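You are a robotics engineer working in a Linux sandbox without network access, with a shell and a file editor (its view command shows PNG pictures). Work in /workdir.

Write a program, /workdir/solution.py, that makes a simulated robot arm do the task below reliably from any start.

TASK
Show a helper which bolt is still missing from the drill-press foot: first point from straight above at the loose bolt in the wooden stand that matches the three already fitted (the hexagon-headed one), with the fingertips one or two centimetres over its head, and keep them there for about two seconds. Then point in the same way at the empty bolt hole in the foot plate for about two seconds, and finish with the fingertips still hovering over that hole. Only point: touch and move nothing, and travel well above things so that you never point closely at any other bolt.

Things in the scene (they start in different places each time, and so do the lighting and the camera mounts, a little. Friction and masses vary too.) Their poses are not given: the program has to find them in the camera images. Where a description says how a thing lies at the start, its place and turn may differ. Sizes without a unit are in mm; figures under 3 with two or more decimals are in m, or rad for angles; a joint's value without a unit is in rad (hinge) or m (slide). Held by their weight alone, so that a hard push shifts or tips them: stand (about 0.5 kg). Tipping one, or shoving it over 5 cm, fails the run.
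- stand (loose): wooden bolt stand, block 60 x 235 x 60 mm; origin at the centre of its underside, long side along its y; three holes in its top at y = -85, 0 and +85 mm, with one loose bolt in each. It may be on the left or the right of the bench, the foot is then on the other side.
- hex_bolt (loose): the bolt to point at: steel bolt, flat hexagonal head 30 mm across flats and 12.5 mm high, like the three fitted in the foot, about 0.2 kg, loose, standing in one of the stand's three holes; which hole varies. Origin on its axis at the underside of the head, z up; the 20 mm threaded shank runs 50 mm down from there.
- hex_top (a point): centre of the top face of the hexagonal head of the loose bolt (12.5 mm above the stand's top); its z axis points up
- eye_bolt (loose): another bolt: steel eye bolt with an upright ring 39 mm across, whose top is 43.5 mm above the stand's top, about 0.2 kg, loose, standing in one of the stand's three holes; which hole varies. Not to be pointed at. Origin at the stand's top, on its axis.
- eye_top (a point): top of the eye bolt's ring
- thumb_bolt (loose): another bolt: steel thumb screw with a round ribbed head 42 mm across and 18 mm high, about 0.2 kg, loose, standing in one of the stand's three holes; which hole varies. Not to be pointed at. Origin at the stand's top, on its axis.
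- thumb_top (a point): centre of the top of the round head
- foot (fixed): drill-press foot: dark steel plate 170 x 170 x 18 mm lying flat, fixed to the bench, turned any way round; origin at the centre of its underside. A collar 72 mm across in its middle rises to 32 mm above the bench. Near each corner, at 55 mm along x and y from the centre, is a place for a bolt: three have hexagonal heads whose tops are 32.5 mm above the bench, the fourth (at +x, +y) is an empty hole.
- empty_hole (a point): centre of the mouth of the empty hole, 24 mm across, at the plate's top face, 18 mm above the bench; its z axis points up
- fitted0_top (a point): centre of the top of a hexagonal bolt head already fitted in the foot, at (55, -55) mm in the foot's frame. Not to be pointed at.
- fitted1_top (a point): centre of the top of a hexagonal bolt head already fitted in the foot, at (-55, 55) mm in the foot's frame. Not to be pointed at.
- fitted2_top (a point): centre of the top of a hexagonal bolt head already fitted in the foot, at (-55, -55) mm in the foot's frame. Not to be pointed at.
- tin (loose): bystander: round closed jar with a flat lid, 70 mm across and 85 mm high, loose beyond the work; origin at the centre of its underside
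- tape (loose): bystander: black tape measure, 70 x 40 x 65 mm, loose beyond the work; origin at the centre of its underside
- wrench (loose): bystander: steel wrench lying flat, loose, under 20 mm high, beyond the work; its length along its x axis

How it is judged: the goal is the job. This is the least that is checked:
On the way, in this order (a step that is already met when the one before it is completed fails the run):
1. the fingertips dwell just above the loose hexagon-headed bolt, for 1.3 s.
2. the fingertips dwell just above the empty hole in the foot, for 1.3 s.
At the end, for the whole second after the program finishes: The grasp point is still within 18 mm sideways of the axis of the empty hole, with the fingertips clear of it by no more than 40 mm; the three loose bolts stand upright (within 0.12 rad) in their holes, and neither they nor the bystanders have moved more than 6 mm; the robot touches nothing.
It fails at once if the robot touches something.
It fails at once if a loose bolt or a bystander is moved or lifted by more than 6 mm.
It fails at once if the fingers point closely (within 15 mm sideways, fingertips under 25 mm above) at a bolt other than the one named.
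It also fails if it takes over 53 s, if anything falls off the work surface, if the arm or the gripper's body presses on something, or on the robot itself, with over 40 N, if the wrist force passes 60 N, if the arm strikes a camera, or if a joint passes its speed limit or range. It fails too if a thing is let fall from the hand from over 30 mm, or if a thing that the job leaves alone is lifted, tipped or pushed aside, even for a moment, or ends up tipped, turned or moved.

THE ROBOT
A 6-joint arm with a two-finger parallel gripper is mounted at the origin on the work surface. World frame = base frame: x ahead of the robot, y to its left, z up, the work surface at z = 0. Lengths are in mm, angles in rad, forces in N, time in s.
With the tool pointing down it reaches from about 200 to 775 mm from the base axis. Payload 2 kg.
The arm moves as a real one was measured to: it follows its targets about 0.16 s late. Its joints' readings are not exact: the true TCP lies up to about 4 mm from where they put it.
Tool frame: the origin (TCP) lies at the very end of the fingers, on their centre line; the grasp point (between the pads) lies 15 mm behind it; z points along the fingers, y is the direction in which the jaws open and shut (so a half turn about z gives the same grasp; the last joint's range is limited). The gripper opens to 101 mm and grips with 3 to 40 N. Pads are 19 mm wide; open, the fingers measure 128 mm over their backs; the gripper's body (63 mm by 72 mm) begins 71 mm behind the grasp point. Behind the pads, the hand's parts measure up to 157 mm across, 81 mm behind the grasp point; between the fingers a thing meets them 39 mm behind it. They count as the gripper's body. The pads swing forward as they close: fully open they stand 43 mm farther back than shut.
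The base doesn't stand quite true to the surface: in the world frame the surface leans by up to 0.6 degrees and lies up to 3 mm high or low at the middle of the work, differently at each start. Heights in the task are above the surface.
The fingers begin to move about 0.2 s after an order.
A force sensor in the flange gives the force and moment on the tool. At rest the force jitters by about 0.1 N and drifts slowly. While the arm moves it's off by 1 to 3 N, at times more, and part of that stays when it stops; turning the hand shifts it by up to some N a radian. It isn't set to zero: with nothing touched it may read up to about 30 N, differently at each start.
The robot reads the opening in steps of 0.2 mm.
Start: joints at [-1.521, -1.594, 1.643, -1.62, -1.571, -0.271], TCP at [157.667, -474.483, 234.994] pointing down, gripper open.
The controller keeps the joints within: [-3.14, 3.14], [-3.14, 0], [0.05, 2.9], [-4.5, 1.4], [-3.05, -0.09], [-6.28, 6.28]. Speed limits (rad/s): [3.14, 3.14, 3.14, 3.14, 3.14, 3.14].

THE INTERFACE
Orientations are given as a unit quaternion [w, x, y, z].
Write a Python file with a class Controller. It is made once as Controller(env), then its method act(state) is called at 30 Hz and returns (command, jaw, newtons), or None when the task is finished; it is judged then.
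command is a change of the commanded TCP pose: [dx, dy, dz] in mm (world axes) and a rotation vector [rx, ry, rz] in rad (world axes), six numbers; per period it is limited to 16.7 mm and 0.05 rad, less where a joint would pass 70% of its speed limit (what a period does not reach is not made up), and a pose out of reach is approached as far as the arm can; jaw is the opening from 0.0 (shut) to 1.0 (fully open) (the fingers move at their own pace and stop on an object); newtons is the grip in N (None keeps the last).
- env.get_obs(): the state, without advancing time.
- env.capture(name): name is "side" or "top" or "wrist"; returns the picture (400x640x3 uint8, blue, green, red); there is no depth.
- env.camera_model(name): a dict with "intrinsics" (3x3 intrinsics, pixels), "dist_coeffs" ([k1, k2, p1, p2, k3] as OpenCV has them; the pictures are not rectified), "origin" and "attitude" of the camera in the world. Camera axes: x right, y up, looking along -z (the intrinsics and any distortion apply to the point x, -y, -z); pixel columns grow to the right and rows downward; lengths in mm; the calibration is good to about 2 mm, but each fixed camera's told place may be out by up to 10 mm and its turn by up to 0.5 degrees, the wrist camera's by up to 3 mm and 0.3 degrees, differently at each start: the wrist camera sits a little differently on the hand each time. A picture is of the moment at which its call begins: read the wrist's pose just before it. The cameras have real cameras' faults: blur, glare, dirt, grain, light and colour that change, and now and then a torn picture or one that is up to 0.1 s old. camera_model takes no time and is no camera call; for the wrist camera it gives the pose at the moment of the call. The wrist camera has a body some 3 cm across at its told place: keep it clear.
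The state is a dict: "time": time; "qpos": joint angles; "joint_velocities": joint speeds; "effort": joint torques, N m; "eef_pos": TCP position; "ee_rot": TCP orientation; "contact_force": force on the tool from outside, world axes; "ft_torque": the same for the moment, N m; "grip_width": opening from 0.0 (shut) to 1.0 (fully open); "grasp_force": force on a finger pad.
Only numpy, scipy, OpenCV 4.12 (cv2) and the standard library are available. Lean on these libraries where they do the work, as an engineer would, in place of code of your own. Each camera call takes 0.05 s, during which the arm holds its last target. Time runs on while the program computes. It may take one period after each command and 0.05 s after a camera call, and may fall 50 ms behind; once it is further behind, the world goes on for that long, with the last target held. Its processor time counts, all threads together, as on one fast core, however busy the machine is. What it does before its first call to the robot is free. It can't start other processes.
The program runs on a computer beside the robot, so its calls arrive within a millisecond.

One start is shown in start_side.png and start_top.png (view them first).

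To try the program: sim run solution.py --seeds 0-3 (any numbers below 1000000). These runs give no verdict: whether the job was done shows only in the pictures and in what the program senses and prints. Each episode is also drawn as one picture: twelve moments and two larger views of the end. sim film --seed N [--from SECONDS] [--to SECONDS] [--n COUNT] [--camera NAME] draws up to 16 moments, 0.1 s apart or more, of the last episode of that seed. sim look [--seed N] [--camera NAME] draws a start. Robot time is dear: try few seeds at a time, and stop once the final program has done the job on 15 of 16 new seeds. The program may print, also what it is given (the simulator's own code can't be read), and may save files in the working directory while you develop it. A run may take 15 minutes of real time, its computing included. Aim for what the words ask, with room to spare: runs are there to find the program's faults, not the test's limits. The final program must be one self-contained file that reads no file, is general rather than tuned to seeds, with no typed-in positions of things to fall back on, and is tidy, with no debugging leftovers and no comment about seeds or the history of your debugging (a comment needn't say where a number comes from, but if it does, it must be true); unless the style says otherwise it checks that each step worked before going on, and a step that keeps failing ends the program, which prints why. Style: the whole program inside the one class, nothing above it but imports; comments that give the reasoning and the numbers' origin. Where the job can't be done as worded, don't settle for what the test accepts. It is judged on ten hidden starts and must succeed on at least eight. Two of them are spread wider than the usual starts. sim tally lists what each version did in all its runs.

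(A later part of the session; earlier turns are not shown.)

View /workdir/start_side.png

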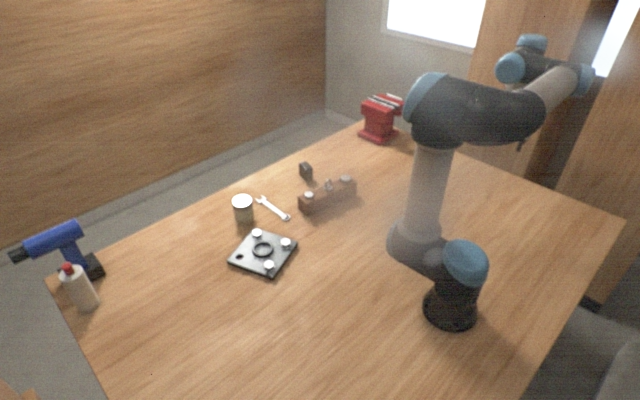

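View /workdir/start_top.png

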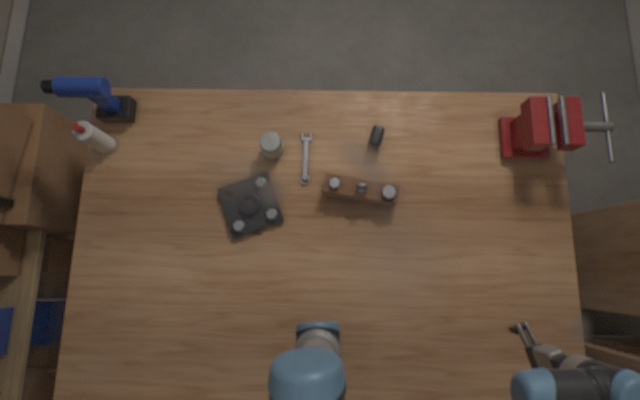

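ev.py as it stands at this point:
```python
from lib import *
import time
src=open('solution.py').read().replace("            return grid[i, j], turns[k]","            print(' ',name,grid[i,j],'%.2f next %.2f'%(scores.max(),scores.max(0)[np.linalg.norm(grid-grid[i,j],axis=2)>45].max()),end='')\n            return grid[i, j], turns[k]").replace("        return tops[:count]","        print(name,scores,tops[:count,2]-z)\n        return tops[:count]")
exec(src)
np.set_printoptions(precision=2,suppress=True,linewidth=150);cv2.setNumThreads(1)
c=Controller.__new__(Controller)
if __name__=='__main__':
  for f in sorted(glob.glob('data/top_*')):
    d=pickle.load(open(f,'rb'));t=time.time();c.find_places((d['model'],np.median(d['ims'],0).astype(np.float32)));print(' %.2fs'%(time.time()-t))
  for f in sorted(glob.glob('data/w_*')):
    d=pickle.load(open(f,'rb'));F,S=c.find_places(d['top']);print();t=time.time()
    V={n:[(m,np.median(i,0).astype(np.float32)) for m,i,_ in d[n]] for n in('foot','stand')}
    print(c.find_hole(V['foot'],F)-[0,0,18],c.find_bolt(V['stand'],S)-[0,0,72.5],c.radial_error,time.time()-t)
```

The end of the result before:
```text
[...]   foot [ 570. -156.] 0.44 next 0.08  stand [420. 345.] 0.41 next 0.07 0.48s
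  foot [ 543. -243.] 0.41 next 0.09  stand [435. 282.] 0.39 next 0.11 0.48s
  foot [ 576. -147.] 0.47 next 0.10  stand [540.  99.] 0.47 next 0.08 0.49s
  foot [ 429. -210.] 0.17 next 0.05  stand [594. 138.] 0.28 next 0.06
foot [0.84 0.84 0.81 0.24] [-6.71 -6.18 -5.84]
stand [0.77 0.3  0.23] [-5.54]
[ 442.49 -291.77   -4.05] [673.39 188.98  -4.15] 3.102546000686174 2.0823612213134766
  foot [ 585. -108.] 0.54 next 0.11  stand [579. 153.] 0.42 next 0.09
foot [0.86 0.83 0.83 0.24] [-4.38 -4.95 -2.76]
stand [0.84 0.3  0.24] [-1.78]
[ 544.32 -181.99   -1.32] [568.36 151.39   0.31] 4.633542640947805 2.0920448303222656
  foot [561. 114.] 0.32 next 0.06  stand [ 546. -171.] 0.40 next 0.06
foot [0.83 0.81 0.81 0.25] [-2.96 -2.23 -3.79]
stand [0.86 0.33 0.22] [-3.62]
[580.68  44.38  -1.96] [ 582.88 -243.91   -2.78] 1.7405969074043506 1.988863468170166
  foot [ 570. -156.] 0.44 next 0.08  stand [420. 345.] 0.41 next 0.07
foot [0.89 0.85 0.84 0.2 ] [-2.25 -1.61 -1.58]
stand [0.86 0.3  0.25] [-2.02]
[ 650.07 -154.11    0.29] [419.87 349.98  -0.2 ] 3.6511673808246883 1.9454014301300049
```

```bash
cd /workdir; sim tally; cat solution.py tail.txt > logged.py; sim run logged.py --seeds 20-23
cat > rep.py <<'E'
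import sys,os
from ev import *
o=[]
for f in sorted(glob.glob('data/r_*'),key=os.path.getmtime)[-int(sys.argv[1]):]:
    d=pickle.load(open(f,'rb'));L=np.array(d['log']);print(f)
    V=[(m,i.astype(np.float32)) for n,m,i in d['views']];F,S=c.find_places(V[0]);print()
    if len(V)==7: c.find_hole(V[1:4],F);c.find_bolt(V[4:],S)
    for t,m,im,ms,ims in d['dwell']:
        e=L[:,1:4]-t;col=np.hypot(*e[:,:2].T)<3;k=col&(e[:,2]<20)
        print(' dwell %.2f min gap %.1f dF %.1f'%(np.ptp(L[k,0]),e[k,2].min(),np.linalg.norm(L[col,4:7]-L[k,4:7][-1],axis=1).max()))
        for mm,i,h in((m,im,60),(ms,ims,30)):
            u=project(mm,t);cr=cv2.resize(cv2.getRectSubPix(i,(2*h,2*h),tuple(u)),(320,320),interpolation=cv2.INTER_CUBIC)
            if h==60:
                a=np.linspace(0,6.28,24);r=15 if t[2]>50 else 12
                for p in project(mm,t+r*np.c_[np.cos(a),np.sin(a),0*a]):cv2.circle(cr,tuple(np.rint((p-u)*160/h+159.5).astype(int)),1,(0,255,0),-1)
            o.append(cr)
cv2.imwrite('m.png',mont(o,4))
E
python3 rep.py 4
```

View /workdir/m.png

```text
version 1, probe0.py: 1 runs, on seeds 1; peak wrist force 0 N, highest fall 0 mm, largest shift of a thing to be left alone 0 mm
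version 2, probe1.py: 12 runs, on seeds 0-11; peak wrist force 0 N, highest fall 0 mm, largest shift of a thing to be left alone 0 mm
version 3, probe2.py: 4 runs, on seeds 2-3,8,11; peak wrist force 1 N, highest fall 0 mm, largest shift of a thing to be left alone 0 mm
version 4, probe3.py: 3 runs, on seeds 2-3,11; peak wrist force 2 N, highest fall 0 mm, largest shift of a thing to be left alone 0 mm
The program as it stands hasn't run.
seed 20: ran (33.28 s, 2.9 s of it while the program computed)
  peaks (forces smoothed over 0.04 s; joint_speed as a share of its limit): {'wrist_N': 1.05, 'joint_speed': 0.23}
  printed:
    Pointed at the loose hexagon bolt, at [ 594.6 -381.6   77.1].
    Pointed at the empty hole, at [398.3 228.4  18.4].
    03198884 radial 5.3
seed 21: ran (28.71 s, 2.96 s of it while the program computed)
  peaks (forces smoothed over 0.04 s; joint_speed as a share of its limit): {'wrist_N': 1.1, 'joint_speed': 0.2}
  printed:
    Pointed at the loose hexagon bolt, at [663.1 218.5  71.3].
    Pointed at the empty hole, at [ 568.9 -274.4   20. ].
    03373018 radial 3.4
seed 22: ran (30.32 s, 2.93 s of it while the program computed)
  peaks (forces smoothed over 0.04 s; joint_speed as a share of its limit): {'wrist_N': 1.28, 'joint_speed': 0.21}
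  printed:
    Pointed at the loose hexagon bolt, at [609.6 -42.9  69.2].
    Pointed at the empty hole, at [468.1 240.7  15. ].
    03014280 radial 4.4
seed 23: ran (28.11 s, 2.92 s of it while the program computed)
  peaks (forces smoothed over 0.04 s; joint_speed as a share of its limit): {'wrist_N': 1.22, 'joint_speed': 0.31}
  printed:
    Pointed at the loose hexagon bolt, at [671.1 209.2  76.4].
    Pointed at the empty hole, at [ 585.7 -202.4   23. ].
    03125597 radial 3.0
seed 20 drawn, picture: /workdir/pics/film_24_20.png
seed 21 drawn, picture: /workdir/pics/film_24_21.png
seed 22 drawn, picture: /workdir/pics/film_24_22.png
seed 23 drawn, picture: /workdir/pics/film_24_23.png
4 run
data/r_03373018.pkl
  foot [ 579. -186.] 0.41 next 0.09  stand [609. 168.] 0.38 next 0.08
foot [0.84 0.81 0.77 0.21] [-0.48  0.22  0.98]
stand [0.81 0.3  0.26] [-2.9]
 dwell 2.37 min gap 15.0 dF 2.8
 dwell 2.10 min gap 15.0 dF 1.6
data/r_03125597.pkl
  foot [ 540. -141.] 0.31 next 0.08  stand [672. 201.] 0.39 next 0.21
foot [0.86 0.86 0.85 0.27] [3.94 3.43 2.86]
stand [0.87 0.3  0.24] [2.6]
 dwell 2.33 min gap 15.0 dF 1.8
 dwell 2.10 min gap 15.0 dF 1.4
data/r_03014280.pkl
  foot [537. 219.] 0.30 next 0.07  stand [ 642. -123.] 0.38 next 0.09
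foot [0.78 0.77 0.76 0.26] [-4.97 -4.69 -6.42]
stand [0.82 0.33 0.23] [-5.4]
 dwell 2.37 min gap 15.0 dF 3.0
 dwell 2.10 min gap 15.0 dF 1.5
data/r_03198884.pkl
  foot [453. 270.] 0.39 next 0.08  stand [ 594. -303.] 0.42 next 0.06
foot [0.84 0.84 0.82 0.27] [-3.72 -2.47 -2.02]
stand [0.85 0.32 0.25] [2.11]
 dwell 2.33 min gap 15.0 dF 2.3
 dwell 2.10 min gap 15.0 dF 1.5
```

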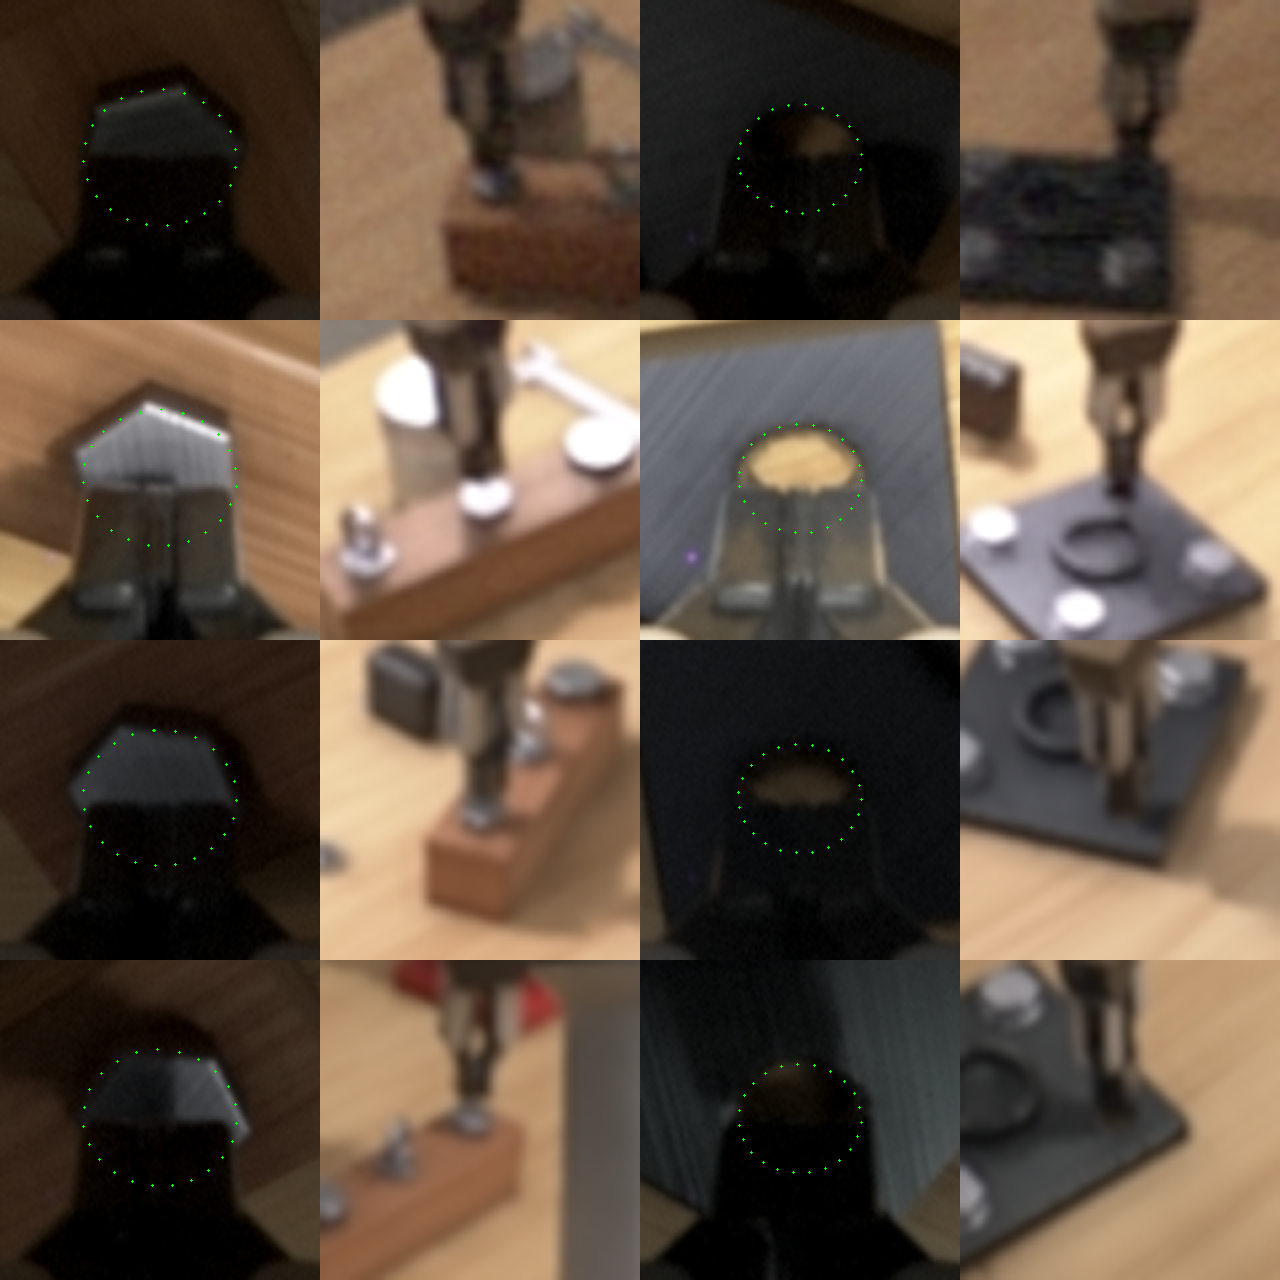

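View /workdir/pics/film_24_23.png

```bash
cd /workdir; cat solution.py
```

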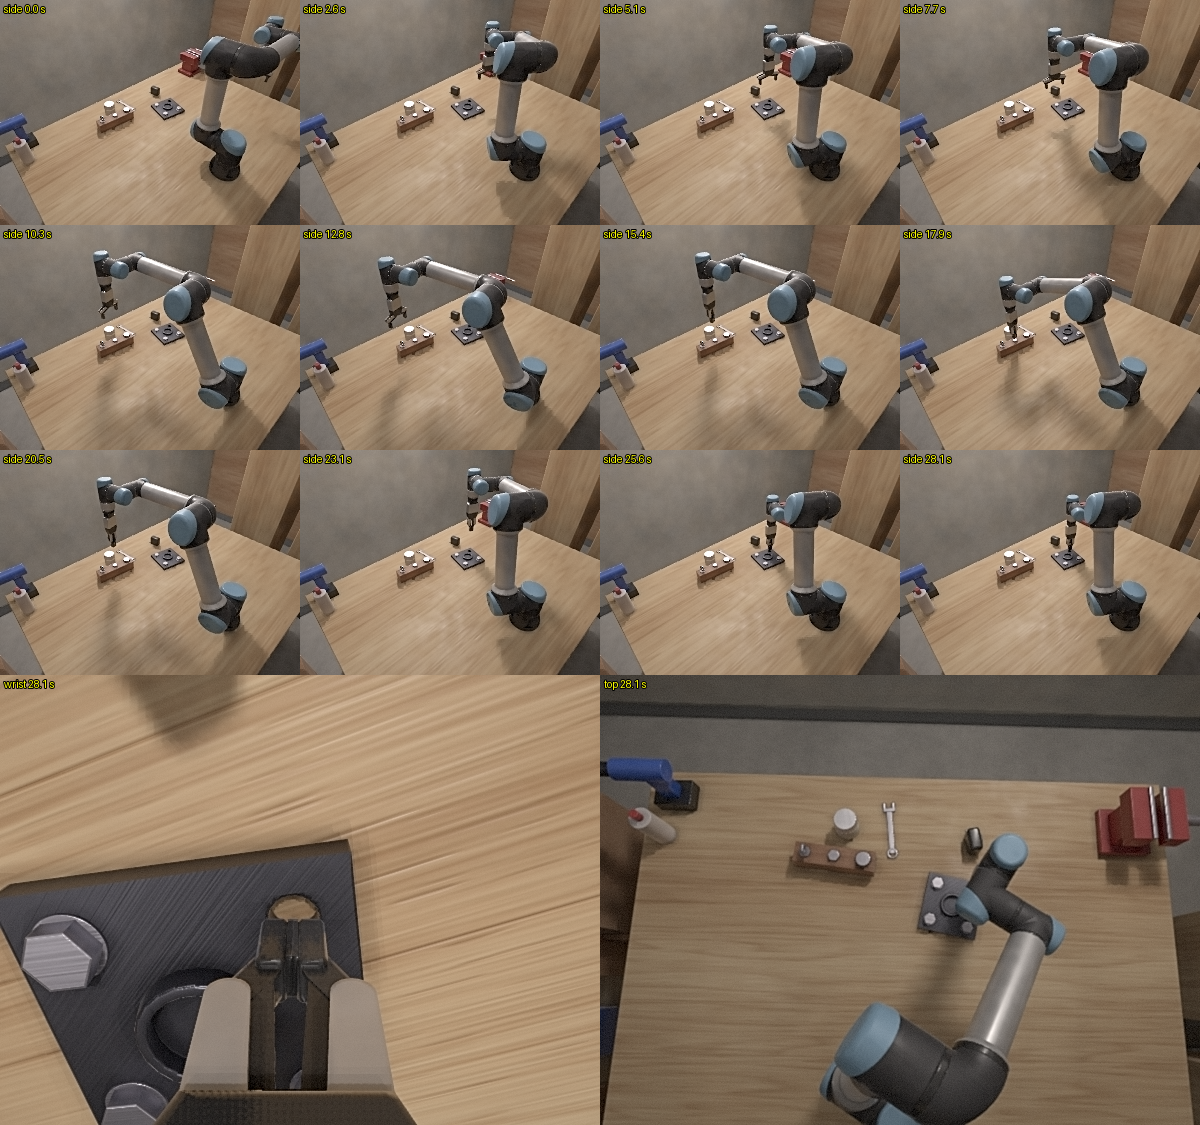

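```text
import cv2
import numpy as np
from scipy import ndimage, optimize
from scipy.spatial.transform import Rotation


class Controller:
    """Point at the loose hexagon bolt, then at the empty hole in the foot.

    The top camera (3 mm a pixel, up to 2 cm out) only tells roughly where the
    foot and the stand are. The wrist camera then looks at each from several
    places, and one hexagon finder does the rest: it picks the loose bolt out
    of three, and finds the three fitted heads, which fix the hole. Heights are
    triangulated too; being measured from the hand, they take in the lean of
    the bench and most of the error of the arm's own readings.

    The job is a generator that yields one command a period; a step that does
    not work raises RuntimeError with the reason. Units: mm, rad, s.
    """

    # From the task description.
    RATE = 30.0
    REACH = 775.0
    ACROSS_FLATS = 30.0
    STAND_PLACES = np.array([[0.0, -85.0], [0.0, 0.0], [0.0, 85.0]])
    LOOSE_TOP = 60.0 + 12.5
    FOOT_PLACES = np.array([[55.0, 55.0], [-55.0, 55.0], [-55.0, -55.0], [55.0, -55.0]])
    PLATE_HALF = 85.0
    PLATE_TOP = 18.0
    FITTED_TOP = 32.5

    GAP = 15.0        # the middle of "one or two centimetres"
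    DWELL = 2.0       # "about two seconds"
    TRAVEL_Z = 210.0  # 10 cm above the tallest thing, the eye bolt at 103.5
    SETTLE = 0.45     # the arm's lag (0.16), a stale picture (0.1) and a margin
    GRIP = 5.0        # N; the fingers only close on each other
    BUMP = 10.0       # N; well clear of the sensor's 1 to 3 N error in motion
    ATTEMPTS = 3

    # A hexagon's score is the share of its outline that lies on edges running
    # the right way. A circle of the same size follows about a third of it.
    HEX_SCORE = 0.42
    HEX_LEAD = 0.12   # by which a hexagon must beat any place taken as none
    # The most that a head's measured height can be off: bench 3, its lean 3,
    # arm 4, wrist camera 3 and the error of scale 3.
    HEIGHT_ERROR = 16.0

    def __init__(self, env):
        cv2.setNumThreads(1)  # every thread's time is charged, so more gain nothing
        self.env = env
        self.state = env.get_obs()
        # Commands are changes of the commanded pose, so keep count of that pose.
        self.pos = np.array(self.state["eef_pos"], float)
        self.rot = self.rotation(self.state["ee_rot"])
        self.jaw = 1.0  # open fingers leave the wrist camera's view free
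        self.radial_error = 0.0  # gauged on the foot, see rescale()
        self.script = self.job()

    def act(self, state):
        self.state = state
        try:
            return next(self.script, None)
        except RuntimeError as reason:
            print(f"Stopped: {reason}.")
            return None

    # ------------------------------------------------------------------ the job

    def job(self):
        # Measure everything first, so that the pointing is one clear gesture.
        # The foot comes before the stand because it gives the scale for both.
        foot, stand = yield from self.retry(self.survey)
        hole = yield from self.retry(self.locate_hole, foot)
        bolt = yield from self.retry(self.locate_bolt, stand)
        yield from self.shut_fingers()
        yield from self.point_at(bolt, "the loose hexagon bolt")
        yield from self.point_at(hole, "the empty hole")

    def retry(self, step, *args):
        for attempt in range(self.ATTEMPTS):
            try:
                return (yield from step(attempt, *args))
            except RuntimeError as reason:
                if attempt == self.ATTEMPTS - 1:
                    raise
                print(f"Looking again: {reason}.")

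    def survey(self, attempt):
        """Rough xy of the foot's four bolt places and of the stand's three."""
        yield from self.hold(0.5 * attempt)  # give a camera fault time to pass
        return self.find_places(self.photograph("top"))

    def locate_hole(self, attempt, places):
        views = yield from self.look_at(places, self.FITTED_TOP, attempt)
        return self.find_hole(views, places)

    def locate_bolt(self, attempt, places):
        views = yield from self.look_at(places, self.LOOSE_TOP, attempt)
        return self.find_bolt(views, places)

    def look_at(self, places, z, attempt):
        """Three wrist views of things at height z, along a 200 mm baseline."""
        centre = places.mean(axis=0)
        yaw = self.bearing(centre)
        # The camera sits 98 outside and 173 above the TCP, and sees from straight
        # down to 37 degrees inward, where the open fingers begin. With the TCP 140
        # above the heads, that is 115 either way of a point 20 inside the TCP.
        # A further attempt stands elsewhere, which shifts glare and lens dirt.
        out, height = 20.0 + 10.0 * attempt, z + 140.0 + 30.0 * attempt
        out = min(out, self.REACH - 40.0 - np.linalg.norm(centre))
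        stations = [np.r_[centre + self.turn(yaw) @ [out, side + (0, 35, -35)[attempt]], height]
                    for side in (-100.0, 0.0, 100.0)]
        if self.bearing(self.pos) > yaw:
            stations.reverse()  # begin at the nearer end
        views = []
        for station in stations:
            yield from self.move(station, yaw)
            views.append(self.photograph("wrist"))
        return views

    def shut_fingers(self):
        """Shut fingers make one pointer, and only then are their tips at the TCP."""
        self.jaw = 0.0
        deadline = self.state["time"] + 3.0  # they need about 1.3 s
        while self.state["grip_width"] > 0.02:
            if self.state["time"] > deadline:
                raise RuntimeError("the fingers did not shut")
            yield from self.hold(0.1)

    def point_at(self, target, name):
        """Rise, cross at travel height, come straight down and dwell."""
        # Facing outward, the hand stands as it did for the measurement, and has
        # its flat side toward the bystanders beyond the work.
        yaw = self.bearing(target)
        above = np.r_[target[:2], self.TRAVEL_Z]
        if self.pos[2] < self.TRAVEL_Z:
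            yield from self.move(np.r_[self.pos[:2], self.TRAVEL_Z], self.yaw())
        yield from self.move(above, yaw)
        unloaded = np.array(self.state["contact_force"])  # the sensor is not zeroed
        for command in self.move(target + [0.0, 0.0, self.GAP], yaw, speed=80.0):
            yield command
            if np.linalg.norm(self.state["contact_force"] - unloaded) > self.BUMP:
                yield from self.move(above, yaw)
                raise RuntimeError(f"felt a touch on the way down to {name}")
        yield from self.hold(self.DWELL - self.SETTLE)  # move() has held for the rest
        print(f"Pointed at {name}, at {np.round(target, 1)}.")

    # ------------------------------------------------------------------- motion

    def move(self, goal, yaw, speed=250.0):
        """Ease to goal, fingers down, at the given mean speed, and check arrival."""
        # Interpolating radius and bearing swings the hand round the base, not past it.
        start, end = (np.array([np.hypot(*p[:2]), self.bearing(p), p[2], turn])
                      for p, turn in ((self.pos, self.yaw()), (goal, yaw)))
        change = end - start
        length = np.linalg.norm(change[:3] * [1.0, max(start[0], end[0]), 1.0])
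        # The peak is pi/2 times the mean: 13 mm and 0.03 rad a period at most,
        # inside the limits of 16.7 and 0.05, so no command is cut short.
        periods = int(np.ceil(self.RATE * max(length / speed, abs(change[3]) / 0.6, 0.7)))
        for share in (1.0 - np.cos(np.linspace(0.0, np.pi, periods + 1)[1:])) / 2.0:
            radius, bearing, z, turn = start + share * change
            pos = np.r_[self.turn(bearing) @ [radius, 0.0], z]
            rot = Rotation.from_euler("xz", [np.pi, turn])
            command = np.r_[pos - self.pos, (rot * self.rot.inv()).as_rotvec()]
            self.pos, self.rot = pos, rot
            yield command, self.jaw, self.GRIP
        for _ in range(self.ATTEMPTS):
            yield from self.hold(self.SETTLE)
            miss = np.linalg.norm(self.state["eef_pos"] - goal)
            if miss < 2.0:
                return
        raise RuntimeError(f"the arm stays {miss:.0f} mm from {np.round(goal)}")

    def hold(self, seconds):
        end = self.state["time"] + seconds
        while self.state["time"] < end:
            yield np.zeros(6), self.jaw, self.GRIP

    def yaw(self):
        """The commanded turn of the hand: the bearing of its camera side."""
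        return self.bearing(self.rot.apply([1.0, 0.0, 0.0]))

    # ------------------------------------------------- rough search, top camera

    def find_places(self, view):
        """Search all the bench within reach; return the foot's and the stand's places."""
        cell = 3.0  # about one pixel
        grid = np.dstack(np.mgrid[150:900:cell, -660:660:cell])
        radius = np.linalg.norm(grid, axis=2)
        in_reach = (radius > 280.0) & (radius < self.REACH)  # clear of the arm's own base

        def steel_and_light(z):
            # Log blue over red is higher on steel than on wood, in shadow too.
            logs = np.log(self.plan_view(view, grid, z) + 4.0)  # the 4 tames black pixels
            return logs[..., 0] - logs[..., 2], logs.mean(axis=2)

        def best_pose(score, degrees, name):
            turns = [self.turn(angle) for angle in np.radians(degrees)]
            scores = np.array([score(turn) * in_reach for turn in turns])
            k, i, j = np.unravel_index(scores.argmax(), scores.shape)
            if scores[k, i, j] < 0.05:  # lenient, as the wrist camera checks the find
                raise RuntimeError(f"the top camera does not show the {name}")
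            return grid[i, j], turns[k]

        # The foot: a square, steelier and darker inside than outside on all four sides.
        steel, light = steel_and_light(self.PLATE_TOP)
        dark_steel = steel - 0.3 * light  # darkness counts for less: shadows have it too
        window = np.dstack(np.mgrid[-48:49, -48:49]) * cell

        def side(turn):
            across, along = np.moveaxis(window @ turn, -1, 0)
            inside = self.PLATE_HALF - across
            band = (np.abs(inside) < 18.0) & (np.abs(along) < self.PLATE_HALF)
            inner, outer = band & (inside > 0), band & (inside < 0)
            return cv2.filter2D(dark_steel, -1, inner / inner.sum() - outer / outer.sum())

        def square(turn):
            return np.min([side(turn @ self.turn(k * np.pi / 2.0)) for k in range(4)], axis=0)

        foot, foot_turn = best_pose(square, np.arange(0, 90, 5), "foot")

        # The stand is wood on wood, so look for its bolts: three steel spots in a row.
        # A lone spot has wood all round it 30 mm out, at the edge of the block.
        steel = cv2.GaussianBlur(steel_and_light(self.LOOSE_TOP)[0], (0, 0), 1.5)
        around = np.max([self.shifted(steel, self.turn(angle) @ [30.0 / cell, 0.0])
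                         for angle in np.radians(np.arange(0, 360, 30))], axis=0)
        lone = np.maximum(steel - around, 0.0)
        on_foot = np.abs((grid - foot) @ foot_turn).max(axis=2) < self.PLATE_HALF + 20.0
        loose_steel = np.where(on_foot, steel.min(), steel)  # the 20 covers parallax

        def row(turn):
            def at(image, places):
                return [self.shifted(image, turn @ place / cell) for place in places]
            # All three must be steelier than the gaps between them; being lone is
            # only averaged, since a close neighbour can spoil that for one bolt.
            contrast = (np.min(at(loose_steel, self.STAND_PLACES), axis=0)
                        - np.max(at(steel, self.STAND_PLACES[::2] / 2.0), axis=0))
            return np.minimum(contrast, np.mean(at(lone, self.STAND_PLACES), axis=0))

        stand, stand_turn = best_pose(row, np.arange(0, 180, 3), "stand")
        return foot + self.FOOT_PLACES @ foot_turn.T, stand + self.STAND_PLACES @ stand_turn.T

    # ------------------------------------------- fine measurement, wrist camera

    def find_bolt(self, views, places):
        """The centre of the top of the one hexagonal head in the stand."""
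        head, = self.find_heads(views, places, self.LOOSE_TOP, 1, "stand")
        return self.rescale(views, head, places.mean(axis=0))

    def find_hole(self, views, places):
        """The mouth of the hole: the fourth corner of the fitted heads' square."""
        heads = self.find_heads(views, places, self.FITTED_TOP, 3, "foot")
        # The head nearest their mean is the one diagonally across from the hole.
        across, a, b = heads[np.argsort(np.linalg.norm(heads - heads.mean(axis=0), axis=1)), :2]
        sides = np.linalg.norm([a - across, b - across, (a - b) / np.sqrt(2.0)], axis=1)
        excess = sides / np.ptp(self.FOOT_PLACES) - 1.0
        if np.abs(excess).max() > 0.03:  # the arm's errors explain only about 1%
            raise RuntimeError("the heads seen on the foot are not at the corners of its square")
        self.radial_error = excess.mean() * np.linalg.norm(a + b) / 2.0
        corner = self.rescale(views, np.r_[a + b - across, heads[:, 2].mean()], (a + b) / 2.0)
        return corner - [0.0, 0.0, self.FITTED_TOP - self.PLATE_TOP]

    def rescale(self, views, point, centre):
        """Take the error of scale out of a point triangulated around `centre`.

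        A sideways baseline is swept by the base joint, so a few mm of error in
        the arm's radius stretch it, and all that is measured from it, by that
        error over the radius: about 1%, or 3 mm in height. The known square of
        the fitted heads is the gauge for it.
        """
        eye = np.mean([camera["origin"] for camera, _ in views], axis=0)
        return eye + (point - eye) / (1.0 + self.radial_error / np.linalg.norm(centre))

    def find_heads(self, views, places, z, count, name):
        """The tops of the `count` hexagons that stand out among the places."""
        found = sorted((self.find_hexagon(views, p, z) for p in places), key=lambda f: -f[0])
        scores, tops = map(np.array, zip(*found))
        if scores[count - 1] < max(self.HEX_SCORE, scores[count] + self.HEX_LEAD):
            raise RuntimeError(f"cannot tell the hexagon heads in the {name} (scores {scores.round(2)})")
        if np.abs(tops[:count, 2] - z).max() > self.HEIGHT_ERROR:
            raise RuntimeError(f"a head in the {name} is not at the height it should be")
        return tops[:count]

    def find_hexagon(self, views, place, z):
        """Score and centre of the level hexagon near (place, z) that best fits all views."""
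        cell = 0.75    # a little under a pixel
        search = 30.0  # the top camera's error, with a margin
        half = round((search + 0.6 * self.ACROSS_FLATS) / cell)
        grid = place + np.dstack(np.mgrid[-half:half + 1, -half:half + 1]) * cell
        angles = np.radians(np.arange(0, 60, 5))
        rises = np.linspace(-self.HEIGHT_ERROR, self.HEIGHT_ERROR, 17)
        scores = 0.0
        for view in views:
            layers = self.hexagon_scores(self.plan_view(view, grid, z), cell, angles)
            # A head that is higher than z is seen shifted away from the camera.
            eye = view[0]["origin"]
            slant = (place - eye[:2]) / (eye[2] - z)
            scores += np.array([[self.shifted(layer, slant * rise / cell) for layer in layers]
                                for rise in rises]) / len(views)
        scores *= np.linalg.norm(grid - place, axis=2) < search
        r, k, i, j = np.unravel_index(scores.argmax(), scores.shape)
        centre = self.refine_hexagon(views, np.r_[grid[i, j], z + rises[r]], angles[k])
        return scores[r, k, i, j], centre

    def hexagon_scores(self, plan, cell, angles):
        """For each turn of the hexagon, its score when centred on each cell of a plan view."""
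        smooth = cv2.GaussianBlur(plan, (0, 0), 0.8)
        gx, gy = cv2.Scharr(smooth, -1, 0, 1), cv2.Scharr(smooth, -1, 1, 0)
        # The colour structure tensor: a head may be lighter or darker than its ground.
        xx, xy, yy = ((u * v).sum(axis=2) for u, v in ((gx, gx), (gx, gy), (gy, gy)))
        energy, direction = xx + yy, np.arctan2(2.0 * xy, xx - yy) / 2.0
        # Faint and strong edges count alike once they are above the grain.
        edge = energy / (energy + 2.0 * np.median(energy) + 1.0)
        half = round(0.6 * self.ACROSS_FLATS / cell)  # the corners reach 0.58
        layers = np.zeros((len(angles),) + edge.shape, np.float32)
        for layer, angle in zip(layers, angles):
            outline = np.rint(self.hexagon(angle, self.ACROSS_FLATS)[0] / cell).astype(int) + half
            for k in range(3):  # the three pairs of opposite flats
                cells = outline[k::3].reshape(-1, 2)
                kernel = np.zeros((2 * half + 1, 2 * half + 1))
                np.add.at(kernel, tuple(cells.T), 1.0 / (3 * len(cells)))
                # The power halves the weight of an edge that runs 12 degrees off.
                aligned = edge * np.cos(direction - angle - k * np.pi / 3.0) ** 32
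                layer += cv2.filter2D(aligned.astype(np.float32), -1, kernel)
        return layers

    def refine_hexagon(self, views, centre, angle):
        """Slide the outline onto the steepest part of the edges, finer than a pixel."""
        def cost(p):  # shift in x, y, z, then turn (mm at the flats) and growth
            outline, normals = self.hexagon(angle + p[3] / 15.0, self.ACROSS_FLATS + p[4])
            straddle = centre[:2] + p[:2] + np.array([outline - 0.6 * normals, outline + 0.6 * normals])
            total = 0.0
            for camera, image in views:
                pixels = self.project(camera, straddle, centre[2] + p[2])
                rows_cols = pixels[..., 1], pixels[..., 0]
                inside, outside = np.stack([ndimage.map_coordinates(image[..., c], rows_cols, order=1, mode="nearest")
                                            for c in range(3)], axis=-1)
                # The root keeps one glinting flat from outweighing the others.
                total += np.sqrt(np.linalg.norm((inside - outside).mean(axis=1), axis=1)).sum()
            return -total

        # The bounds keep it on the outline that the search found.
        simplex = np.vstack([np.zeros(5), 0.7 * np.eye(5)])
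        limits = np.array([2.0, 2.0, 3.0, 2.0, 1.5])
        fit = optimize.minimize(
            cost, simplex[0], method="Nelder-Mead", bounds=optimize.Bounds(-limits, limits),
            options={"initial_simplex": simplex, "xatol": 0.05, "fatol": 0.02, "maxfev": 250})
        return centre + fit.x[:3]

    # ----------------------------------------------------- pictures and geometry

    def photograph(self, name):
        """A view: (camera model, picture). The median of five drops grain and torn frames."""
        camera = self.env.camera_model(name)
        frames = [self.env.capture(name) for _ in range(5)]
        return camera, np.median(frames, axis=0).astype(np.float32)

    def project(self, camera, xy, z):
        """Pixels of points xy at height z. Neither camera used has any distortion."""
        points = np.concatenate([xy, np.full(xy.shape[:-1] + (1,), z)], axis=-1)
        local = (points - camera["origin"]) @ self.rotation(camera["attitude"]).as_matrix() * [1, -1, -1]
        pixels = local @ camera["intrinsics"].T
        return pixels[..., :2] / pixels[..., 2:]

    def plan_view(self, view, grid, z):
        """The picture laid onto a grid at height z: rows along x, columns along y."""
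        camera, image = view
        pixels = self.project(camera, grid, z).astype(np.float32)
        return cv2.remap(image, pixels, None, cv2.INTER_LINEAR, borderMode=cv2.BORDER_REPLICATE)

    @staticmethod
    def gradient(image):
        """Slopes indexed [row, column, colour, along rows or along columns]."""
        smooth = cv2.GaussianBlur(image, (0, 0), 0.8)
        return np.stack([cv2.Scharr(smooth, -1, 0, 1), cv2.Scharr(smooth, -1, 1, 0)], axis=-1)

    @staticmethod
    def shifted(image, offset):
        """At each cell, the image's value `offset` (rows, columns) farther on."""
        matrix = np.array([[1.0, 0.0, -offset[1]], [0.0, 1.0, -offset[0]]])
        return cv2.warpAffine(image, matrix, image.shape[::-1], borderMode=cv2.BORDER_REPLICATE)

    @staticmethod
    def hexagon(angle, across_flats):
        """Points along the six flats, short of the blurred corners, and their normals."""
        angles = angle + np.arange(6)[:, None] * np.pi / 3.0
        normals = np.dstack([np.cos(angles), np.sin(angles)])
        along = np.dstack([-np.sin(angles), np.cos(angles)]) * np.linspace(-0.48, 0.48, 15)[:, None]
        return (normals + along) * across_flats / 2.0, normals

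    @staticmethod
    def rotation(quaternion):
        return Rotation.from_quat(np.roll(quaternion, -1))  # scipy has w last

    @staticmethod
    def turn(angle):
        return np.array([[np.cos(angle), -np.sin(angle)], [np.sin(angle), np.cos(angle)]])

    @staticmethod
    def bearing(point):
        return np.arctan2(point[1], point[0])
```

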